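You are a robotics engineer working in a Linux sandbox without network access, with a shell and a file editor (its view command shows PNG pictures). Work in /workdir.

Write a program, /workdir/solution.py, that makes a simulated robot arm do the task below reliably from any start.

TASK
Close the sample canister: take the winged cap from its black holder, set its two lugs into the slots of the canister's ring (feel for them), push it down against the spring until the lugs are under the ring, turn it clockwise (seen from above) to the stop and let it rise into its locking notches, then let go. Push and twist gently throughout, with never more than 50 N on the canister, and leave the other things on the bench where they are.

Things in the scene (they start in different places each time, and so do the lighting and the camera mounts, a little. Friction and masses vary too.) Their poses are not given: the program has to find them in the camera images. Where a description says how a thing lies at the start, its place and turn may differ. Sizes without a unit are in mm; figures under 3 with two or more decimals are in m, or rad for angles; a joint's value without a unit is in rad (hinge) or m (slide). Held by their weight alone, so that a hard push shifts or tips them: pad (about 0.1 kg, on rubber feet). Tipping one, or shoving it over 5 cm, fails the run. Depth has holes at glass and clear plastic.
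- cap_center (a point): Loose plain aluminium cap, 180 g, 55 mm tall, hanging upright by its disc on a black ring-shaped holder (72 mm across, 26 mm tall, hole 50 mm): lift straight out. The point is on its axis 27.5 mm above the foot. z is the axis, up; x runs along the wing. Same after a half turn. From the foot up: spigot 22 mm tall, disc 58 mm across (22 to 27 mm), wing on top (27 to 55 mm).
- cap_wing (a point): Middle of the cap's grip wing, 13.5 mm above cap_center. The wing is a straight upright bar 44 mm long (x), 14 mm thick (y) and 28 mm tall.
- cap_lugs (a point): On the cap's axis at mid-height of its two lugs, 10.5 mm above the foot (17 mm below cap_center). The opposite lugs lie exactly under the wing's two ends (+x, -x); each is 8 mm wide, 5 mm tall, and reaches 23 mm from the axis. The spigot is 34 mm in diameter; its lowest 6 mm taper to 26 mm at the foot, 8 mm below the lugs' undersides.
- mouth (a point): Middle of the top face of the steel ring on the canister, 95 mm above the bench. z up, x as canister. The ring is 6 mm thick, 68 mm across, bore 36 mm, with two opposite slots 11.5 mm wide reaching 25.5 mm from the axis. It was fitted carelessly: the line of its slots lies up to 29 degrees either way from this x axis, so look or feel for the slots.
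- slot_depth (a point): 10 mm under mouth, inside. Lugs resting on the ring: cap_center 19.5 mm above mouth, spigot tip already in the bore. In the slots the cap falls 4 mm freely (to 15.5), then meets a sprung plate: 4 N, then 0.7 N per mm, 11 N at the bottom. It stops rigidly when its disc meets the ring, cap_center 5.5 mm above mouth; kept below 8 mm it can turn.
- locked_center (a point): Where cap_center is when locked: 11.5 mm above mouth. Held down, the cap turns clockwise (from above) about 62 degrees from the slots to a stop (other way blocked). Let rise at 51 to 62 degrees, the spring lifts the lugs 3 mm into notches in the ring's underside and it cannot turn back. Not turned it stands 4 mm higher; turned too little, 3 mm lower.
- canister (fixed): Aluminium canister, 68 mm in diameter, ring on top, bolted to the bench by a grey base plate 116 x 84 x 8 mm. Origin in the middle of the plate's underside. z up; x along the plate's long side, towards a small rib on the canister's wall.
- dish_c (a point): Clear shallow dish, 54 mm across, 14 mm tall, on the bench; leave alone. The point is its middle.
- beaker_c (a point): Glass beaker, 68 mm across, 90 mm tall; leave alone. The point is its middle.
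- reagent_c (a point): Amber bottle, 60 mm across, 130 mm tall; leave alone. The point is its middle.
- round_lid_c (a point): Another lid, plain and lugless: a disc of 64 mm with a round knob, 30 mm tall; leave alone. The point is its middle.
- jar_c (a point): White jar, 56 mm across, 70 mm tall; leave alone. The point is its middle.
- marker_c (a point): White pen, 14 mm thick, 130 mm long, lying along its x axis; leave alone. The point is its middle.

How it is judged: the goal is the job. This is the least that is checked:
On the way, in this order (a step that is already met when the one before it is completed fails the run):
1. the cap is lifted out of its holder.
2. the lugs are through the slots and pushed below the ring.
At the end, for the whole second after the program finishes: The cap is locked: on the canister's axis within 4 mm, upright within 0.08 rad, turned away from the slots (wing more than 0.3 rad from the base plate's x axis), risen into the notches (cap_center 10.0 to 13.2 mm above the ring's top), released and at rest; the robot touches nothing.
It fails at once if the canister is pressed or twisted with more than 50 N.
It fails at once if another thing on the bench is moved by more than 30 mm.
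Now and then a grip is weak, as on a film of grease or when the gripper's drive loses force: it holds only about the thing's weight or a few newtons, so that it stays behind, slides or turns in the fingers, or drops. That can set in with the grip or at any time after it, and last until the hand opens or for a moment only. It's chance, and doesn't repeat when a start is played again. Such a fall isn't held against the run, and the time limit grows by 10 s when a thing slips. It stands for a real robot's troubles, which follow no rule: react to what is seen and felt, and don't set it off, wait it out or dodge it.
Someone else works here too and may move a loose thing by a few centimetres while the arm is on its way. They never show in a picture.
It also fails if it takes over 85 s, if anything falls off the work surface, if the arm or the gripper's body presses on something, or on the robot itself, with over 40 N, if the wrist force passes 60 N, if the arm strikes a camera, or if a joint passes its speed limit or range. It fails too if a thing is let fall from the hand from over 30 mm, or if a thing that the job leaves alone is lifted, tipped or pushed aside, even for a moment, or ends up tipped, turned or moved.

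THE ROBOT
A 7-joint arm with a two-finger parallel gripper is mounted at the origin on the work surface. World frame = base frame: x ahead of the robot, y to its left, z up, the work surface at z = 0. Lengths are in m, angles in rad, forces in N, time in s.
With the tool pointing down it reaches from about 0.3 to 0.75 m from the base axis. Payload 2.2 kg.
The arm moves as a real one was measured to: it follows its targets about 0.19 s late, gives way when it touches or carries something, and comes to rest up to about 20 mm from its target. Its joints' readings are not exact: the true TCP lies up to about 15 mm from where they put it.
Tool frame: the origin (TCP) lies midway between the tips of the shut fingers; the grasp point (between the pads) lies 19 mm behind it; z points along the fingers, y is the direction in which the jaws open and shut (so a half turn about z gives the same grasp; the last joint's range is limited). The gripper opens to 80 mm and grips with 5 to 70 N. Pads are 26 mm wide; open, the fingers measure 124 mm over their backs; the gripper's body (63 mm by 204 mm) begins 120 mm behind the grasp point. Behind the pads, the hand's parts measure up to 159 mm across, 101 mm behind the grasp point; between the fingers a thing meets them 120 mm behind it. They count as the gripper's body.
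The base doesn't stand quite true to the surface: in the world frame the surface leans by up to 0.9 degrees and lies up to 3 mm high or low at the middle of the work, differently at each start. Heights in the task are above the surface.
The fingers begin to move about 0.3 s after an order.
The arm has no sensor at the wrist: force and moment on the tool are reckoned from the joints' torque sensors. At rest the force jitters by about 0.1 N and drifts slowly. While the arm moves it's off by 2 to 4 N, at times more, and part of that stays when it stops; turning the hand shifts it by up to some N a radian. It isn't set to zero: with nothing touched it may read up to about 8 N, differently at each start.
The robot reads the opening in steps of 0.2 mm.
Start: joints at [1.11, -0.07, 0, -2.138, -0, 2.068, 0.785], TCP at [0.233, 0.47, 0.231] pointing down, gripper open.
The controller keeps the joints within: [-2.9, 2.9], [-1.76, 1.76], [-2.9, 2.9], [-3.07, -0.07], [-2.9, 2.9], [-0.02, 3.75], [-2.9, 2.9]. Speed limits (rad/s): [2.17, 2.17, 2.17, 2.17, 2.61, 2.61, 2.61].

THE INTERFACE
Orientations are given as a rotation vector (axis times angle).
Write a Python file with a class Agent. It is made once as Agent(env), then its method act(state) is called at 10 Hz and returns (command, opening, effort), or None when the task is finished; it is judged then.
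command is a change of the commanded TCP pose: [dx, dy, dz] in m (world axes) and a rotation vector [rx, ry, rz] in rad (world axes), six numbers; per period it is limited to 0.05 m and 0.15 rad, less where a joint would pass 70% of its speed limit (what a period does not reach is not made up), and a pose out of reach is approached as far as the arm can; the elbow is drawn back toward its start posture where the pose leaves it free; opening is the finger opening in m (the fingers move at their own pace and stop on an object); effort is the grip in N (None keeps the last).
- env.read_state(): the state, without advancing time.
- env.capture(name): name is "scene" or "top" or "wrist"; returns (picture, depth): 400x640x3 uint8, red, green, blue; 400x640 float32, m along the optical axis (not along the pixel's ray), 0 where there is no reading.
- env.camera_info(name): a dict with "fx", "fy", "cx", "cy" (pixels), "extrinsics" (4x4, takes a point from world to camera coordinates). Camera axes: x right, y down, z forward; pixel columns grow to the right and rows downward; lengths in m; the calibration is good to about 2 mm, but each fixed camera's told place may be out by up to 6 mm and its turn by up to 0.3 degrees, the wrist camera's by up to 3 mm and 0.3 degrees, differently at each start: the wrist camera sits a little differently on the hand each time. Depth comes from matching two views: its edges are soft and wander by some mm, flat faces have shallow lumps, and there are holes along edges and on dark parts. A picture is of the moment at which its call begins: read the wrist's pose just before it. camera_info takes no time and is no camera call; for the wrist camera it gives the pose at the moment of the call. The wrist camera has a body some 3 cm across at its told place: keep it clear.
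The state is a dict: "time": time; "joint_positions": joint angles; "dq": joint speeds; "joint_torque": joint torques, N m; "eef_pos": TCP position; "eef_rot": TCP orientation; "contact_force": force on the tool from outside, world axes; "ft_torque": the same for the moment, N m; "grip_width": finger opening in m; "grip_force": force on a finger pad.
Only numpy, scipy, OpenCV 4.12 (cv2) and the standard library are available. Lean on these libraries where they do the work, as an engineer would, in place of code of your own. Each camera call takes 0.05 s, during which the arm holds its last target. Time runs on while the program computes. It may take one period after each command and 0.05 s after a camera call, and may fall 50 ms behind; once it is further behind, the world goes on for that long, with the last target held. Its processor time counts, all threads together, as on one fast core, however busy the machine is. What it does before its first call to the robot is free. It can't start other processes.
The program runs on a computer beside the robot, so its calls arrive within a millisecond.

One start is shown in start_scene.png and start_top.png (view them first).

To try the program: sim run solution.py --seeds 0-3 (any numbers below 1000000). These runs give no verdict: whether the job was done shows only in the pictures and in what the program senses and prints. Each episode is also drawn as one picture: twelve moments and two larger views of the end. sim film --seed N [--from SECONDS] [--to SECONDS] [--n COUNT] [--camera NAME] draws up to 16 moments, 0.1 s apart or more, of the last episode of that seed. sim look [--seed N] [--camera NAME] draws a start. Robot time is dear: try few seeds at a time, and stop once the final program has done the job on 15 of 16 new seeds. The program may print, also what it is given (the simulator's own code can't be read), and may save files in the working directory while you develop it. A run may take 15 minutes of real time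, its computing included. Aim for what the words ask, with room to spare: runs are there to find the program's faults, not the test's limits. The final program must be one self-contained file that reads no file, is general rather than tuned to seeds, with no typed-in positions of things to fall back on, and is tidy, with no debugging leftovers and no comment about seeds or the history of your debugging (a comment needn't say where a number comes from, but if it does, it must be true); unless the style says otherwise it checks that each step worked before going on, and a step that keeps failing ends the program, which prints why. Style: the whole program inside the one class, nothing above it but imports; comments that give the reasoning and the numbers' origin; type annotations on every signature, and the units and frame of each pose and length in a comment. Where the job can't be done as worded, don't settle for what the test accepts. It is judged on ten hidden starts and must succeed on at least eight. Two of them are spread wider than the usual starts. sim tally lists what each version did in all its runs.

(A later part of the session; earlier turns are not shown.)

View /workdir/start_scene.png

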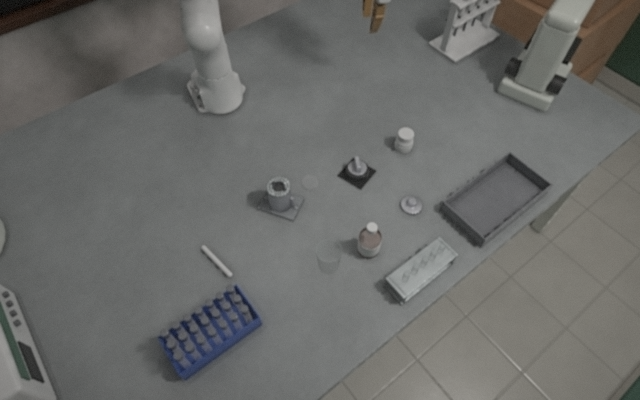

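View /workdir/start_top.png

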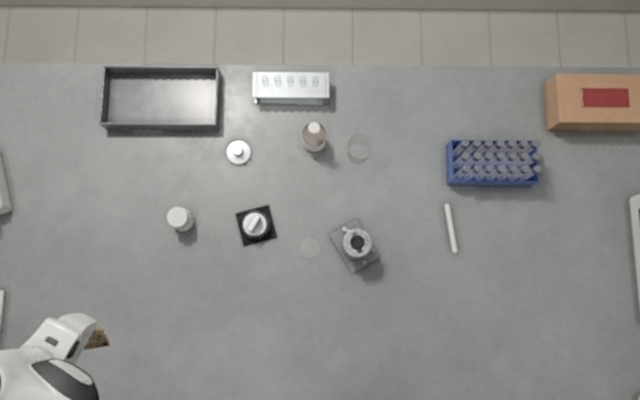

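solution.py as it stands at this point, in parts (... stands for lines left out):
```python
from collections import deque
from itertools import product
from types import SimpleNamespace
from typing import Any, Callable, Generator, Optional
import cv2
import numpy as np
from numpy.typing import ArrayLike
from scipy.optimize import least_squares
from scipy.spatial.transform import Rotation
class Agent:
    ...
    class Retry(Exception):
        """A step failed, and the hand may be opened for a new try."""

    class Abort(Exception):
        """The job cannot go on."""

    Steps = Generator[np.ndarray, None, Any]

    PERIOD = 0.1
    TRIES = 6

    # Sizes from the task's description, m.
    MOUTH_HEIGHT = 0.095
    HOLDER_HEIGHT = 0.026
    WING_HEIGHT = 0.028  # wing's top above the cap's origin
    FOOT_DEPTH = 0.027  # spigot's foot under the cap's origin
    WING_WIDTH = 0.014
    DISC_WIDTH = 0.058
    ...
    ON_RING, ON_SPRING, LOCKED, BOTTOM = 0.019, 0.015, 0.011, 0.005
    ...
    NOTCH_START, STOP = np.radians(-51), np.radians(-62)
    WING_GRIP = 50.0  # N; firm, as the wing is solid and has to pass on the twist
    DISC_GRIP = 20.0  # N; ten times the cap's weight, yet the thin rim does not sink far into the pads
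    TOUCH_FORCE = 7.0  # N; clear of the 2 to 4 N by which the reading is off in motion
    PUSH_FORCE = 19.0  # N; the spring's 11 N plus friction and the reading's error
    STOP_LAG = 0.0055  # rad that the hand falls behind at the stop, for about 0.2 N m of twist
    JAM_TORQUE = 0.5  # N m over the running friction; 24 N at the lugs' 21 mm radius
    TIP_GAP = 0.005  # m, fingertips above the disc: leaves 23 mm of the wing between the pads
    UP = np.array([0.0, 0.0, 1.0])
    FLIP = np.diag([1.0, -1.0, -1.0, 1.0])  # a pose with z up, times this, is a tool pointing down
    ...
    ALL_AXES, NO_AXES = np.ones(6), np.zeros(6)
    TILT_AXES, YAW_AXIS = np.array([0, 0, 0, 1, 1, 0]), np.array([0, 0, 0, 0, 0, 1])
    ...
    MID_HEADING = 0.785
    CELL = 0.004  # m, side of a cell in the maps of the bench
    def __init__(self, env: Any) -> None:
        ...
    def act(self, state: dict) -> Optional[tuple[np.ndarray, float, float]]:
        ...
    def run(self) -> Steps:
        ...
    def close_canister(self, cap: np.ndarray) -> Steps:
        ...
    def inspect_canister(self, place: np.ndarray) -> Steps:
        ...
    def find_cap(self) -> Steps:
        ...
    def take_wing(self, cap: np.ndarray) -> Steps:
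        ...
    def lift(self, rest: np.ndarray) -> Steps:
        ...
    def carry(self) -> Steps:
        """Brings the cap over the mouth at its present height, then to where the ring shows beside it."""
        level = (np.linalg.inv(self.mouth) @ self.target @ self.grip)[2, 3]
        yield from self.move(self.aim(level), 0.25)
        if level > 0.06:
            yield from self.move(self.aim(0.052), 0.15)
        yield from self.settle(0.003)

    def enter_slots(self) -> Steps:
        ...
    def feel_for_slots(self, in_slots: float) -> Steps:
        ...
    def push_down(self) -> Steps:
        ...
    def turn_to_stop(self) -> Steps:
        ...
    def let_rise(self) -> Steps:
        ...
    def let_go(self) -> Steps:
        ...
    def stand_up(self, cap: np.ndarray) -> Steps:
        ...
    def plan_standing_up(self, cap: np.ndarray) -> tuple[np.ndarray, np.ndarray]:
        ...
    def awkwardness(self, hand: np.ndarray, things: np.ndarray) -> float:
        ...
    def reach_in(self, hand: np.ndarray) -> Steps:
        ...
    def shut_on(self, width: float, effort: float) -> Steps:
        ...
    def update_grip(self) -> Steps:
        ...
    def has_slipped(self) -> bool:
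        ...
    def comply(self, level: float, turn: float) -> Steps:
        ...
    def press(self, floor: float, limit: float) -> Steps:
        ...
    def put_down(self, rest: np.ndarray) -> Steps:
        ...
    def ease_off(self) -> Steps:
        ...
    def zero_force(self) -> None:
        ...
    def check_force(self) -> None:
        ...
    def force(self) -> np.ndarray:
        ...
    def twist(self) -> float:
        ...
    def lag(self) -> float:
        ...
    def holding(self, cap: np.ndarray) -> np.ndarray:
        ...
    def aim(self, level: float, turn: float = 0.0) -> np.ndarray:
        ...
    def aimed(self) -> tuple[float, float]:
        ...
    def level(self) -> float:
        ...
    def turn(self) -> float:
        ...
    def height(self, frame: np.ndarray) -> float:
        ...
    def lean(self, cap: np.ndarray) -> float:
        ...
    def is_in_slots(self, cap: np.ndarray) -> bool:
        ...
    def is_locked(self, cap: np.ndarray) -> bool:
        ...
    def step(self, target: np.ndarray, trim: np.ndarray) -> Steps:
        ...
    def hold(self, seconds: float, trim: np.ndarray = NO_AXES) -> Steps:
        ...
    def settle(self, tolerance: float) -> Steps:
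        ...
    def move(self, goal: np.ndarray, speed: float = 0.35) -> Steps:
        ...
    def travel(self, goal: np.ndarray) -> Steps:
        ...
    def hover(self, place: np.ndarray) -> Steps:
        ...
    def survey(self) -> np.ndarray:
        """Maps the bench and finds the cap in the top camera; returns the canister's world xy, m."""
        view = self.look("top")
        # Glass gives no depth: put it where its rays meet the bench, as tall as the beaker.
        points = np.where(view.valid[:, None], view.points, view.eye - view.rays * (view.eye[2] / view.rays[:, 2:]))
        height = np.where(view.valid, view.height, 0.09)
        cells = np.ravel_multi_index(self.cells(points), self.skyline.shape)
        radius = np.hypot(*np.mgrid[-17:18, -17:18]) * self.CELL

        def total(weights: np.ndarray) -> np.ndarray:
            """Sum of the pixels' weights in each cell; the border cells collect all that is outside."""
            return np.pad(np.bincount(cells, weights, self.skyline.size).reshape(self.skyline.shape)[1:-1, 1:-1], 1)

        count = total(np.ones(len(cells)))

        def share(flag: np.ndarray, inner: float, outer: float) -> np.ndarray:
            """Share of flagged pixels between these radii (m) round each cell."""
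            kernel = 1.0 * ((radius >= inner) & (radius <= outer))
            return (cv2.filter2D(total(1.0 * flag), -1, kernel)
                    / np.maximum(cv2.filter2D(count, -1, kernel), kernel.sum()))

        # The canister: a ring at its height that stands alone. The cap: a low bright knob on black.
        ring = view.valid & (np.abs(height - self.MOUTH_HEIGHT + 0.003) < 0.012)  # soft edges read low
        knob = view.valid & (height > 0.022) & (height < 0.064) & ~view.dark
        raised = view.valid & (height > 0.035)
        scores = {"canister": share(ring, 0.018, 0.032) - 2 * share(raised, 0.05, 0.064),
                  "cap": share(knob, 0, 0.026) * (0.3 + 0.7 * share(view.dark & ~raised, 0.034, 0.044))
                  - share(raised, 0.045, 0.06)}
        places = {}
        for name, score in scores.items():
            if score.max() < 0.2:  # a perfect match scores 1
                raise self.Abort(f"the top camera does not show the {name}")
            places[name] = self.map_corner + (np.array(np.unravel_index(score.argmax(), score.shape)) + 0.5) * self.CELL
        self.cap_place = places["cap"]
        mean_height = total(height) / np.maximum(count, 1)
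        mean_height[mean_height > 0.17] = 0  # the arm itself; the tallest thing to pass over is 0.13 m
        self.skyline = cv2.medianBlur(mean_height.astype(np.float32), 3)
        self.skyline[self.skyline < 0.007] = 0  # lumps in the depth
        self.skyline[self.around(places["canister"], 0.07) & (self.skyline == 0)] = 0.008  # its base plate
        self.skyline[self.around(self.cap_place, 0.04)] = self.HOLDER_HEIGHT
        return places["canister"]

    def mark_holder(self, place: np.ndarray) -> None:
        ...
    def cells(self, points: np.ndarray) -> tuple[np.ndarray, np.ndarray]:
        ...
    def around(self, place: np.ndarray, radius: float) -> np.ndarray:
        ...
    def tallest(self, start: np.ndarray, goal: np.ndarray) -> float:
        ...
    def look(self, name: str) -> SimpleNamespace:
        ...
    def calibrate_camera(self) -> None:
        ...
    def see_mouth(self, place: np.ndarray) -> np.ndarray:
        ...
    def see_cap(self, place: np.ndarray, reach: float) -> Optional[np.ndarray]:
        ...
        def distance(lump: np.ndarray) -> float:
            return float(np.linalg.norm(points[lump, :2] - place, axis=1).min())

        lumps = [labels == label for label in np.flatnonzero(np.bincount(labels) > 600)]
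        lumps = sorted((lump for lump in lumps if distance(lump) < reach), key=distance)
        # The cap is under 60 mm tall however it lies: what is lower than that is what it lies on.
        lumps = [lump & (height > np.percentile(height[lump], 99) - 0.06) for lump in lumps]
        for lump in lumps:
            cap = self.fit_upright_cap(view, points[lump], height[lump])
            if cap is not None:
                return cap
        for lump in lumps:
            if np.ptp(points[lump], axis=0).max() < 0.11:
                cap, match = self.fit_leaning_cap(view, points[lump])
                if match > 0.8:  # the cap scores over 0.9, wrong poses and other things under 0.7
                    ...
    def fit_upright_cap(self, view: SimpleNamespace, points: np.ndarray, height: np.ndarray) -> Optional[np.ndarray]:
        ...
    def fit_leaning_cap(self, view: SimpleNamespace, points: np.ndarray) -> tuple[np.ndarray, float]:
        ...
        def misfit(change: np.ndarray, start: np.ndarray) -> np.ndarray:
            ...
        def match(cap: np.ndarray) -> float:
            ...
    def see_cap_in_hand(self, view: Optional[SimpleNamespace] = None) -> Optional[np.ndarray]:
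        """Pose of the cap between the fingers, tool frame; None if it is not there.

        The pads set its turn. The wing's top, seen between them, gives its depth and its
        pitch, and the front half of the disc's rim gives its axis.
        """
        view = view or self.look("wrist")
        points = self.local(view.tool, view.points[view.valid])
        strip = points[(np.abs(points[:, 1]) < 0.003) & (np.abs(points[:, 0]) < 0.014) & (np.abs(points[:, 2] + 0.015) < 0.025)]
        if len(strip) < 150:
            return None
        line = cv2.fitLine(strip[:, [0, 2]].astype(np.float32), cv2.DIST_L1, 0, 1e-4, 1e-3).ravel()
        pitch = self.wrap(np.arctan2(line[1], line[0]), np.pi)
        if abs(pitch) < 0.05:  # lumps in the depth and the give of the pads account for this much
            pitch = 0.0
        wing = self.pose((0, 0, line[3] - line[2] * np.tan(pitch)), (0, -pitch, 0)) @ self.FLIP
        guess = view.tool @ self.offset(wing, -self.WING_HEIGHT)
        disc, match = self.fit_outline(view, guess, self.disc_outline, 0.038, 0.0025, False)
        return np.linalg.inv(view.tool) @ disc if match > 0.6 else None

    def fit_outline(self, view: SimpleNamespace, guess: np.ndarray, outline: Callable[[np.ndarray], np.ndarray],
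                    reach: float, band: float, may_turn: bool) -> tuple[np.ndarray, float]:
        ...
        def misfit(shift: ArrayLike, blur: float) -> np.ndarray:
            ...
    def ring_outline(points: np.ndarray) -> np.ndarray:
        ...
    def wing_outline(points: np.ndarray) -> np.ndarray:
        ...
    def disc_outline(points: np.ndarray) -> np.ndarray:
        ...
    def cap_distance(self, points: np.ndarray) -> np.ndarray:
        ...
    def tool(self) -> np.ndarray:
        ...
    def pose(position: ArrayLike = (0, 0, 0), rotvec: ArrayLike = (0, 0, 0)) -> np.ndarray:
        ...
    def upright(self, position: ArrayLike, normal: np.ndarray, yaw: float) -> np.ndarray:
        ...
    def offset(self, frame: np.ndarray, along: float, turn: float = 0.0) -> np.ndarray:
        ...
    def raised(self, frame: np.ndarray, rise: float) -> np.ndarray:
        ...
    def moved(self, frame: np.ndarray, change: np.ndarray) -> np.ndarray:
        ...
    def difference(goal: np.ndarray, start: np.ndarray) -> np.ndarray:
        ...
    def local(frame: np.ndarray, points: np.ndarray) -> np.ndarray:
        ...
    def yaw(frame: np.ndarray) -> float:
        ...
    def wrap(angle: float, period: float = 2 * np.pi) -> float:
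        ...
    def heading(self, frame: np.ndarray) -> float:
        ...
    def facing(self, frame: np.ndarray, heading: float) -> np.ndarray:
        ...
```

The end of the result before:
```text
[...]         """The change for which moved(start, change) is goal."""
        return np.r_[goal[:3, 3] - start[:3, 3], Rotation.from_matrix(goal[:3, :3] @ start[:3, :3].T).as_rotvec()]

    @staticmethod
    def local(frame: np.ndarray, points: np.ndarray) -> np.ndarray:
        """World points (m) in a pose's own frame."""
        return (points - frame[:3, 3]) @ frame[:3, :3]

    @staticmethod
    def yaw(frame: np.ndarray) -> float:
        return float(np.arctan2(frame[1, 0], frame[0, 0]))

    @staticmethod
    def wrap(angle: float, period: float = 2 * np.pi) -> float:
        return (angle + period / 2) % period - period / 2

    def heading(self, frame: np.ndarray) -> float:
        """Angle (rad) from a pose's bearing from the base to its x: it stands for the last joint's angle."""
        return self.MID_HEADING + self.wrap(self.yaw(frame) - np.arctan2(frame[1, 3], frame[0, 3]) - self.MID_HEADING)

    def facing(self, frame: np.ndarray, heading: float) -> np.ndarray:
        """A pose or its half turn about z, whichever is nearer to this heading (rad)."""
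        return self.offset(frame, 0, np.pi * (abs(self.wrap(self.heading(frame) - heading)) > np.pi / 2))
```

```bash
cd /workdir; python3 - <<'E'
s=open('/workdir/solution.py').read()
def rep(a,b,n=1):
    global s
    assert s.count(a)==n,(a,s.count(a))
    s=s.replace(a,b)
rep("# the cap scores over 0.9, wrong poses and other things under 0.7","# the right pose scores about 0.95, wrong ones and other things under 0.7")
rep('''        strip = points[(np.abs(points[:, 1]) < 0.003) & (np.abs(points[:, 0]) < 0.014) & (np.abs(points[:, 2] + 0.015) < 0.025)]
''','''        strip = points[(np.abs(points - (0, 0, -0.015)) < (0.014, 0.003, 0.025)).all(axis=1)]
''')
rep('''            places[name] = self.map_corner + (np.array(np.unravel_index(score.argmax(), score.shape)) + 0.5) * self.CELL
''','''            cell = np.array(np.unravel_index(score.argmax(), score.shape))
            places[name] = self.map_corner + (cell + 0.5) * self.CELL
''')
rep("if score.max() < 0.2:  # a perfect match scores 1","if score.max() < 0.22:  # a perfect match scores 1, the other things under 0.2")
rep('''        level = (np.linalg.inv(self.mouth) @ self.target @ self.grip)[2, 3]
''','''        level, _ = self.aimed()
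''')
rep("    PERIOD = 0.1\n","    PERIOD = 0.1  # s\n")
open('/workdir/solution.py','w').write(s)
import ast
for n in ast.walk(ast.parse(s)):
    if isinstance(n,ast.Lambda): print('lambda',n.lineno)
    if isinstance(n,ast.FunctionDef):
        if n.returns is None or any(a.annotation is None and a.arg!='self' for a in n.args.args): print('unannotated',n.name)
print([i+1 for i,l in enumerate(s.splitlines()) if len(l)>120])
E
sed -n 268,690p solution.py
```

```bash
cd /workdir; sim run solution.py --seeds 100-107
```

```text
[]
                yield from self.comply(level, turn)
                if self.level() < in_slots:
                    if abs(self.turn()) > 0.09:  # more than the play: they were not where they were seen
                        self.mouth = self.offset(self.mouth, 0, self.turn())
                    yield from self.comply(level, 0)
                    return

    def push_down(self) -> Steps:
        """Pushes the cap against the spring until its disc meets the ring."""
        yield from self.update_grip()
        if not self.has_slipped():
            # In the bore the cap itself marks the axis best.
            self.mouth[:2, 3] = (self.tool() @ self.grip)[:2, 3]
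            yield from self.press(self.BOTTOM + 0.001, self.PUSH_FORCE)
            yield from self.hold(0.2)
            yield from self.update_grip()
        if self.has_slipped():
            raise self.Retry("the cap slid in the fingers")
        if self.level() > self.BOTTOM + 0.002:  # it turns only within 2.5 mm of the bottom
            raise self.Retry("the cap does not go all the way down")

    def turn_to_stop(self) -> Steps:
        """Turns the cap clockwise, held down, until the stop is felt."""
        level, turn = self.aimed()
        # The stop shows best as the hand falling behind its target. The torque's reading wanders
        # by tenths of a N m as the hand turns, so it only guards against a jam on the way.
        # Both are compared with the last second, which takes out offsets and friction.
        recent = deque([(self.twist(), self.lag())], maxlen=10)  # N m, rad
        while turn > self.STOP - 0.25:
            # 23 degrees a second up to the notches, then 6, so that the arm's lag adds little twist.
            turn -= 0.04 if turn > self.NOTCH_START else 0.01
            # Keep it at the bottom, but do not lean on the ring: that only adds friction.
            if self.level() > self.BOTTOM + 0.0016 and self.force()[2] < self.PUSH_FORCE:
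                level -= 0.001
            elif self.force()[2] > self.PUSH_FORCE - 4:
                level += 0.0005
            yield from self.comply(level, turn)
            if self.state["grip_width"] > self.WING_WIDTH + 0.002:
                raise self.Retry("the cap turned in the fingers")
            twist, lag = (self.twist(), self.lag()) - np.median(recent, axis=0)
            if twist > self.JAM_TORQUE or (self.turn() < self.STOP + 0.06 and lag > self.STOP_LAG):
                break
            recent.append((self.twist(), self.lag()))
        else:
            raise self.Retry("no stop was felt")
        # Back off into the notches' range: a lug left pressing on the stop cannot rise.
        reached = self.turn()
        yield from self.step(self.aim(level, reached + 0.06), self.NO_AXES)
        yield from self.hold(0.2)
        yield from self.hold(0.4, self.YAW_AXIS)
        if reached > self.NOTCH_START - 0.07:
            raise self.Retry("the cap stuck before the stop")

    def let_rise(self) -> Steps:
        """Lets the spring lift the lugs into the notches, pulling with no more than a touch."""
        level, turn = self.aimed()
        while self.level() < self.LOCKED - 0.001 and self.force()[2] > -4.0 and level < 0.03:
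            level += 0.002
            yield from self.comply(level, turn)
        yield from self.hold(0.2)

    def let_go(self) -> Steps:
        """Opens the hand and backs away far enough to see the whole cap."""
        self.cap_place = self.tool()[:2, 3]
        self.grip_width = None
        yield from self.ease_off()
        if self.opening == 0:
            self.opening = min(self.state["grip_width"] + 0.048, 0.075)
        for _ in range(15):
            if self.state["grip_width"] > self.opening - 0.012:
                break
            yield from self.hold(0.1)
        else:
            raise self.Abort("the fingers do not open")
        yield from self.move(self.offset(self.tool(), -0.06), 0.15)
        yield from self.hold(0.2)

    # ------------------------------------------------------------------ a fallen cap

    def stand_up(self, cap: np.ndarray) -> Steps:
        """Turns a fallen cap (pose) towards upright and sets it on a free part of the bench.

        It is held across its disc, which works however it has rolled and is level with its centre
        of mass. The hand leans one way to take it and the other way to set it down, which makes
        up to 75 degrees. A cap lying wing down is therefore first only tipped over to lie wing up.
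        """
        grasp, goal = self.plan_standing_up(cap)
        self.opening = 0.073
        yield from self.travel(self.offset(grasp, -0.055))
        yield from self.settle(0.004)
        seen = self.see_cap(cap[:2, 3], 0.02)
        if seen is None or seen[:3, 2] @ cap[:3, 2] < np.cos(0.2):
            raise self.Retry("the cap no longer lies as it was seen")
        self.grip = np.linalg.inv(grasp) @ cap
        cap = self.moved(cap, np.r_[seen[:3, 3] - cap[:3, 3], np.zeros(3)])
        yield from self.reach_in(self.holding(cap))
        yield from self.shut_on(self.DISC_WIDTH, self.DISC_GRIP)
        # No part of the cap is over 37 mm from its origin; 13 mm more are to spare.
        top = self.tallest(cap, goal) + 0.05
        yield from self.move(self.holding(self.raised(cap, max(top - self.height(cap), 0.03))), 0.15)
        yield from self.move(self.holding(self.raised(goal, top - self.height(goal))), 0.2)
        yield from self.put_down(goal)

    def plan_standing_up(self, cap: np.ndarray) -> tuple[np.ndarray, np.ndarray]:
        """The least awkward pair of a tool pose for gripping a fallen cap and a cap pose for setting it down."""
        room = cv2.distanceTransform((self.skyline < 0.005).astype(np.uint8), cv2.DIST_L2, 5) * self.CELL
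        places = self.map_corner + (np.argwhere(room[::8, ::8] > 0.05) * 8 + 0.5) * self.CELL  # m, world xy
        places = places[np.abs(np.linalg.norm(places, axis=1) - 0.5) < 0.12]  # the middle of the reach
        if not len(places):
            raise self.Abort("there is no free place to set the cap down")
        places = places[np.argsort(np.linalg.norm(places - cap[:2, 3], axis=1))[:6]]
        things = cv2.dilate(self.skyline, np.ones((5, 5)))  # m, heights, widened by 8 mm
        lean = self.lean(cap)
        wanted = lean if lean < 1.3 else min(lean - 1.05, 1.3)  # rad; let go at 60 degrees it settles wing up
        towards_wing = self.upright(self.offset(cap, -0.0025)[:3, 3], self.UP, np.arctan2(cap[1, 2], cap[0, 2]))
        plans, costs = [], []
        for tilt, side in product(np.linspace(0, min(wanted, 0.8), 5), (0, np.pi)):
            # The disc's middle goes 11 mm behind the fingertips, which keeps those off the bench.
            grasp = self.offset(towards_wing @ self.pose(rotvec=(0, tilt, 0)), -0.011, side) @ self.FLIP
            # Beyond 0.9 rad the wrist would come down among the things; the cap rights itself from 0.4.
            swing = min(wanted, tilt + 0.9)
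            swung = self.moved(cap, np.r_[np.zeros(3), -swing * towards_wing[:3, 1]])
            rise = -(self.cap_body @ swung[2, :3]).min() - self.height(cap)  # m, to just touch the bench
            cost = self.awkwardness(grasp, things) + 0.01 * abs(tilt - swing / 2) + 0.03 * (wanted - swing)
            for place, turn in product(places - cap[:2, 3], np.radians((0, 45, -45, 90, -90, 135, -135))):
                goal = self.moved(swung, np.r_[place, rise, 0, 0, turn])
                plans.append((grasp, goal))
                costs.append(cost + self.awkwardness(goal @ np.linalg.inv(cap) @ grasp, things)
                             + 0.05 * np.linalg.norm(place) + 0.004 * abs(turn))
        return plans[int(np.argmin(costs))]

    def awkwardness(self, hand: np.ndarray, things: np.ndarray) -> float:
        """By about how much (m) the open hand in this pose is too near the arm's limits or a map's things."""
        points = self.hand_body @ hand[:3, :3].T + hand[:3, 3]
        below = things[self.cells(points)]
        crowding = np.max((below + 0.01 - self.local(self.bench, points)[:, 2]) * (below > 0.005))
        wrist = hand[:3, 3] - 0.3 * hand[:3, 2]
        radius = np.linalg.norm(wrist[:2])
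        # The wrist's bend (rad; a linear fit to this arm's joint readings) must stay clear of zero,
        # where the arm is singular. It straightens as the fingers point away from the base.
        bend = -0.66 + 0.84 * radius + 2.44 * wrist[2] - 1.42 * hand[:2, 2] @ wrist[:2] / radius
        # The last joint has 2.9 rad either way, and leaning sideways takes up to 1.2 of that.
        last_joint = abs(self.heading(hand) - self.MID_HEADING) - 1.7
        return max(crowding, 0) + max(radius - 0.72, 0) + 0.5 * max(0.25 - bend, 0) + 0.2 * max(last_joint, 0)

    # ------------------------------------------------------------------ gripping and touching

    def reach_in(self, hand: np.ndarray) -> Steps:
        """Moves the open hand slowly to its grasp pose, stopping if the fingers land on something."""
        self.zero_force()
        for command in self.move(hand, 0.05):
            yield command
            if np.linalg.norm(self.force()) > self.TOUCH_FORCE + 3:
                raise self.Retry("the fingers met something on the way in")
        yield from self.settle(0.0015)

    def shut_on(self, width: float, effort: float) -> Steps:
        """Shuts the fingers with this effort (N) and checks that they hold something of this width (m)."""
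        self.zero_force()
        self.opening, self.effort = 0.0, effort
        yield from self.hold(0.5)  # they start 0.3 s after the order
        for _ in range(15):
            before = self.state["grip_width"]
            yield from self.hold(0.1)
            if abs(self.state["grip_width"] - before) < 0.0003:
                break
        # The soft pads make it read up to a quarter less than it is.
        if not 0.7 * width < self.state["grip_width"] < width + 0.003:
            raise self.Retry(f"the fingers shut to {self.state['grip_width'] * 1000:.0f} mm")
        self.grip_width = self.state["grip_width"]

    def update_grip(self) -> Steps:
        """Measures how the cap sits in the fingers now; returns the view that was used."""
        for _ in range(2):
            view = self.look("wrist")
            grip = self.see_cap_in_hand(view)
            if grip is not None:
                self.grip = grip
                if self.first_grip is not None and not self.has_slipped():
                    # With nothing close behind it, the rim's soft edge shows about 1 mm too far in.
                    self.grip[:2, 3] = self.first_grip[:2, 3]
                return view
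            yield from self.hold(0.2)
        # The fingers still hold something, so it must be set down before they may open.
        before = self.state["contact_force"][2]
        for _ in range(60):
            if self.state["contact_force"][2] > before + self.TOUCH_FORCE:
                break
            yield from self.step(self.raised(self.target, -0.003), self.NO_AXES)
        raise self.Retry("the cap does not sit in the fingers as it should")

    def has_slipped(self) -> bool:
        """Whether the cap has shifted in the fingers by clearly more than the measurement scatters."""
        change = self.difference(self.grip, self.first_grip)
        return bool(np.linalg.norm(change[:3]) > 0.003 or np.linalg.norm(change[3:]) > 0.07)

    def comply(self, level: float, turn: float) -> Steps:
        """One period of aiming the cap at a level (m) and turn (rad) while the bore guides it.

        The joints' friction would hold the spigot against the bore's edge, so the hand moves
        along with any sideways force over 1.5 N, at a rate that sheds a quarter of it per period.
        Pushing bends the wrist by a degree or two; a gentle trim keeps the hand upright.
        """
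        sideways = self.force()[:2]
        size = np.linalg.norm(sideways)
        give = sideways / max(size, 1.5) * np.clip(size - 1.5, 0, 4) * 0.0003  # m, world xy
        for command in self.step(self.aim(level, turn), 0.4 * self.TILT_AXES):
            yield command + np.r_[give, np.zeros(4)]
        self.check_force()

    def press(self, floor: float, limit: float) -> Steps:
        """Lowers the cap along the mouth's axis until it is at the level floor (m) or meets limit (N)."""
        level, turn = self.aimed()
        # The arm gives about 0.75 N per mm, so 40 mm of aiming too low is more than is ever needed.
        while self.level() > floor and self.force()[2] < limit and level > floor - 0.04:
            level -= 0.002
            if self.level() > self.FOOT_DEPTH - 0.002 and self.force()[2] < 4.0:  # still in the air
                yield from self.step(self.aim(level, turn), self.ALL_AXES)
            else:
                yield from self.comply(level, turn)

    def put_down(self, rest: np.ndarray) -> Steps:
        """Lowers the held cap onto its rest pose, until the hand feels it land."""
        yield from self.move(self.holding(self.raised(rest, 0.012)), 0.1)
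        yield from self.settle(0.002)
        self.zero_force()
        for rise in np.arange(0.012, -0.025, -0.002):
            yield from self.step(self.holding(self.raised(rest, rise)), self.ALL_AXES * (rise > 0))
            if self.force()[2] > 4.0:
                break

    def ease_off(self) -> Steps:
        """Raises the target until the hand no longer presses, so that nothing jumps when it opens."""
        for _ in range(10):
            if self.force()[2] < 5.0:
                break
            yield from self.step(self.raised(self.target, 0.003), self.NO_AXES)

    def zero_force(self) -> None:
        self.force_zero = np.array(self.state["contact_force"])

    def check_force(self) -> None:
        if np.linalg.norm(self.force()) > 32.0:  # N; well short of the 40 to 60 N that do harm
            raise self.Retry("the hand met too much force")

    def force(self) -> np.ndarray:
        """Force on the tool since it was last zeroed: N, world axes."""
        return self.state["contact_force"] - self.force_zero

    def twist(self) -> float:
        """Moment that resists a clockwise turn, with the reading's offset still in it: N m."""
        return float(self.state["ft_torque"][2])

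    def lag(self) -> float:
        """Angle (rad) by which the tool is further behind in a clockwise turn than its delay explains."""
        return -self.difference(self.trail[0], self.tool())[5]

    # ------------------------------------------------------------------ the cap and the mouth

    def holding(self, cap: np.ndarray) -> np.ndarray:
        """The tool pose that gives the held cap this pose."""
        return cap @ np.linalg.inv(self.grip)

    def aim(self, level: float, turn: float = 0.0) -> np.ndarray:
        """The tool pose that puts the held cap on the mouth's axis at this level (m) and turn (rad)."""
        return self.holding(self.offset(self.mouth, level, turn))

    def aimed(self) -> tuple[float, float]:
        """The level (m) and turn (rad) that the present target asks of the held cap."""
        cap = np.linalg.inv(self.mouth) @ self.target @ self.grip
        return cap[2, 3], self.yaw(cap)

    def level(self) -> float:
        """The held cap's actual level, m."""
        return (np.linalg.inv(self.mouth) @ self.tool() @ self.grip)[2, 3]

    def turn(self) -> float:
        """The held cap's actual turn from the slots, rad."""
        return self.yaw(np.linalg.inv(self.mouth) @ self.tool() @ self.grip)

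    def height(self, frame: np.ndarray) -> float:
        """Height of a pose's origin above the bench, m."""
        return self.local(self.bench, frame[:3, 3])[2]

    def lean(self, cap: np.ndarray) -> float:
        """Angle between a pose's z and the bench's normal, rad."""
        return float(np.arccos(np.clip(cap[:3, 2] @ self.bench[:3, 2], -1, 1)))

    def is_in_slots(self, cap: np.ndarray) -> bool:
        """Whether a cap in this pose has its lugs in the slots or under the ring."""
        x, y, level = self.local(self.mouth, cap[:3, 3])
        return bool(np.hypot(x, y) < 0.01 and 0 < level < self.ON_SPRING + 0.002)

    def is_locked(self, cap: np.ndarray) -> bool:
        """Whether a loose cap in this pose sits in the notches: any other rest is 3 mm or more off."""
        seat = np.linalg.inv(self.mouth) @ cap
        off_notches = self.wrap(self.yaw(seat) - (self.NOTCH_START + self.STOP) / 2, np.pi)
        return bool(self.is_in_slots(cap) and abs(seat[2, 3] - self.LOCKED) < 0.0015
                    and abs(off_notches) < 0.28 and self.lean(cap) < 0.06)

    # ------------------------------------------------------------------ motion

    def step(self, target: np.ndarray, trim: np.ndarray) -> Steps:
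        """One period towards a target pose.

        Friction leaves the arm millimetres off, so a PI term trims the chosen axes. It compares
        the tool with the target of three periods ago, the arm's lag. Axes in contact are left
        untrimmed: there the arm's own give keeps the forces low.
        """
        bound = np.repeat([0.005, 0.025], 3)
        error = np.clip(self.difference(self.trail[0], self.tool()), -bound, bound)
        command = self.difference(target, self.target) + trim * (0.22 * error + 0.7 * (error - self.error))
        self.target, self.error = target, error
        self.trail.append(target)
        yield command
        if self.grip_width is not None and self.state["grip_width"] < self.grip_width / 2:
            raise self.Retry("the cap left the fingers")

    def hold(self, seconds: float, trim: np.ndarray = NO_AXES) -> Steps:
        for _ in range(round(seconds / self.PERIOD)):
            yield from self.step(self.target, trim)

    def settle(self, tolerance: float) -> Steps:
        """Trims for up to 1.5 s, until the tool is within tolerance (m; 8 rad per m for turns)."""
        for _ in range(15):
            error = np.abs(self.difference(self.target, self.tool()))
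            if error[:3].max() < tolerance and error[3:].max() < 8 * tolerance:
                return
            yield from self.step(self.target, self.ALL_AXES)

    def move(self, goal: np.ndarray, speed: float = 0.35) -> Steps:
        """A smooth straight move to a tool pose, at up to speed (m/s), 1.3 rad/s and 1 m/s^2."""
        start = self.target
        # The turn about the vertical goes the way the last joint allows, not always the shorter way.
        spin = (self.heading(goal) + np.arctan2(goal[1, 3], goal[0, 3])
                - self.heading(start) - np.arctan2(start[1, 3], start[0, 3]))
        about_vertical = np.r_[np.zeros(5), spin]
        change = self.difference(self.moved(goal, -about_vertical), start)
        length, angle = np.linalg.norm(change[:3]), abs(spin) + 1.5 * np.linalg.norm(change[3:])
        # The cubic ease peaks at 1.5 times the mean speed, and at 6 length / time^2.
        seconds = max(1.5 * length / speed, 1.5 * angle / 1.3, np.sqrt(6 * length), 0.2)
        times = np.linspace(0, 1, int(np.ceil(seconds / self.PERIOD)) + 1)[1:]
        for u in np.r_[times, 1, 1]:  # two more periods for the arm to catch up
            share = u * u * (3 - 2 * u)
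            target = self.moved(self.moved(start, share * change), share * about_vertical)
            # At speed the error is mostly inertia, which must not be trimmed away.
            pace = np.abs(self.difference(target, self.trail[0]))
            slow = (pace < np.repeat([0.01, 0.04], 3)) & (pace[:3].max() < 0.025)
            yield from self.step(target, 1.0 * slow)
            self.check_force()
            if np.linalg.norm(self.trail[0][:3, 3] - self.state["eef_pos"]) > 0.06:
                raise self.Abort("the arm does not follow its target")

    def travel(self, goal: np.ndarray) -> Steps:
        """Takes the empty hand to a pose, over whatever stands in between."""
        if np.linalg.norm(goal[:2, 3] - self.target[:2, 3]) > 0.05:
            safe = self.tallest(self.target, goal) + 0.035  # m, world z: 15 mm of it for the readings' error
            if self.target[2, 3] < safe - 0.005:
                yield from self.move(self.raised(self.target, safe - self.target[2, 3]))
            if goal[2, 3] < safe - 0.005:
                yield from self.move(self.raised(goal, safe - goal[2, 3]))
        yield from self.move(goal)
        yield from self.hold(0.1)

    def hover(self, place: np.ndarray) -> Steps:
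        """Takes the empty hand to look down on a world xy (m), from above a cap lying on the canister."""
        heading = np.clip(self.heading(self.target), self.MID_HEADING - 1.2, self.MID_HEADING + 1.2)
        yaw = np.arctan2(place[1], place[0]) + heading
        yield from self.travel(self.upright((*place, 0.19), self.UP, yaw) @ self.FLIP)

    # ------------------------------------------------------------------ the map of the bench

    def survey(self) -> np.ndarray:
        """Maps the bench and finds the cap in the top camera; returns the canister's world xy, m."""
        view = self.look("top")
        # Glass gives no depth: put it where its rays meet the bench, as tall as the beaker.
        points = np.where(view.valid[:, None], view.points, view.eye - view.rays * (view.eye[2] / view.rays[:, 2:]))
        height = np.where(view.valid, view.height, 0.09)
        cells = np.ravel_multi_index(self.cells(points), self.skyline.shape)
        radius = np.hypot(*np.mgrid[-17:18, -17:18]) * self.CELL

        def total(weights: np.ndarray) -> np.ndarray:
            """Sum of the pixels' weights in each cell; the border cells collect all that is outside."""
            return np.pad(np.bincount(cells, weights, self.skyline.size).reshape(self.skyline.shape)[1:-1, 1:-1], 1)

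        count = total(np.ones(len(cells)))

        def share(flag: np.ndarray, inner: float, outer: float) -> np.ndarray:
            """Share of flagged pixels between these radii (m) round each cell."""
            kernel = 1.0 * ((radius >= inner) & (radius <= outer))
            return (cv2.filter2D(total(1.0 * flag), -1, kernel)
                    / np.maximum(cv2.filter2D(count, -1, kernel), kernel.sum()))

        # The canister: a ring at its height that stands alone. The cap: a low bright knob on black.
        ring = view.valid & (np.abs(height - self.MOUTH_HEIGHT + 0.003) < 0.012)  # soft edges read low
        knob = view.valid & (height > 0.022) & (height < 0.064) & ~view.dark
        raised = view.valid & (height > 0.035)
        scores = {"canister": share(ring, 0.018, 0.032) - 2 * share(raised, 0.05, 0.064),
                  "cap": share(knob, 0, 0.026) * (0.3 + 0.7 * share(view.dark & ~raised, 0.034, 0.044))
                  - share(raised, 0.045, 0.06)}
        places = {}
        for name, score in scores.items():
            if score.max() < 0.22:  # a perfect match scores 1, the other things under 0.2
                raise self.Abort(f"the top camera does not show the {name}")
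            cell = np.array(np.unravel_index(score.argmax(), score.shape))
            places[name] = self.map_corner + (cell + 0.5) * self.CELL
        self.cap_place = places["cap"]
        mean_height = total(height) / np.maximum(count, 1)
        mean_height[mean_height > 0.17] = 0  # the arm itself; the tallest thing to pass over is 0.13 m
        self.skyline = cv2.medianBlur(mean_height.astype(np.float32), 3)
        self.skyline[self.skyline < 0.007] = 0  # lumps in the depth
        self.skyline[self.around(places["canister"], 0.07) & (self.skyline == 0)] = 0.008  # its base plate
        self.skyline[self.around(self.cap_place, 0.04)] = self.HOLDER_HEIGHT
        return places["canister"]

    def mark_holder(self, place: np.ndarray) -> None:
        """Enters the holder and its pad at this world xy (m), in case they were moved since the survey."""
        cover = self.around(place, 0.055)
        self.skyline[cover] = np.maximum(self.skyline[cover], self.HOLDER_HEIGHT)

    def cells(self, points: np.ndarray) -> tuple[np.ndarray, np.ndarray]:
        """Map rows and columns of world points (m)."""
        index = np.floor((points[:, :2] - self.map_corner) / self.CELL).astype(int)
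```

```text
seed 100: ran (31.02 s, 0.07 s of it while the program computed)
  peaks (forces smoothed over 0.04 s; joint_speed as a share of its limit): {'wrist_N': 14.34, 'joint_speed': 0.48}
  printed:
    Locked: disc 11.3 mm above the ring, 57 degrees clockwise of the slots.
seed 101: ran (29.45 s)
  peaks (forces smoothed over 0.04 s; joint_speed as a share of its limit): {'wrist_N': 10.9, 'joint_speed': 0.24}
  printed:
    Locked: disc 11.1 mm above the ring, 59 degrees clockwise of the slots.
seed 102: ran (32.03 s, 0.08 s of it while the program computed)
  peaks (forces smoothed over 0.04 s; joint_speed as a share of its limit): {'wrist_N': 13.13, 'joint_speed': 0.48}
  printed:
    Locked: disc 11.5 mm above the ring, 57 degrees clockwise of the slots.
seed 103: ran (32.25 s)
  peaks (forces smoothed over 0.04 s; joint_speed as a share of its limit): {'wrist_N': 13.78, 'joint_speed': 0.47}
  printed:
    Locked: disc 11.3 mm above the ring, 56 degrees clockwise of the slots.
seed 104: ran (29.05 s, 0.1 s of it while the program computed)
  peaks (forces smoothed over 0.04 s; joint_speed as a share of its limit): {'wrist_N': 15.41, 'joint_speed': 0.44}
  printed:
    Locked: disc 11.3 mm above the ring, 61 degrees clockwise of the slots.
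seed 105: ran (28.9 s, 0.05 s of it while the program computed)
  peaks (forces smoothed over 0.04 s; joint_speed as a share of its limit): {'wrist_N': 13.22, 'joint_speed': 0.38}
  printed:
    Locked: disc 11.5 mm above the ring, 59 degrees clockwise of the slots.
seed 106: ran (29.48 s, 0.13 s of it while the program computed)
  peaks (forces smoothed over 0.04 s; joint_speed as a share of its limit): {'wrist_N': 14.01, 'joint_speed': 0.46}
  printed:
    Locked: disc 11.0 mm above the ring, 59 degrees clockwise of the slots.
seed 107: ran (30.07 s, 0.12 s of it while the program computed)
  peaks (forces smoothed over 0.04 s; joint_speed as a share of its limit): {'wrist_N': 13.54, 'joint_speed': 0.38}
  printed:
    Locked: disc 11.4 mm above the ring, 58 degrees clockwise of the slots.
seed 100 drawn, picture: /workdir/pics/film_28_100.png
seed 101 drawn, picture: /workdir/pics/film_28_101.png
seed 102 drawn, picture: /workdir/pics/film_28_102.png
seed 103 drawn, picture: /workdir/pics/film_28_103.png
seed 104 drawn, picture: /workdir/pics/film_28_104.png
seed 105 drawn, picture: /workdir/pics/film_28_105.png
seed 106 drawn, picture: /workdir/pics/film_28_106.png
seed 107 drawn, picture: /workdir/pics/film_28_107.png
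8 run
```

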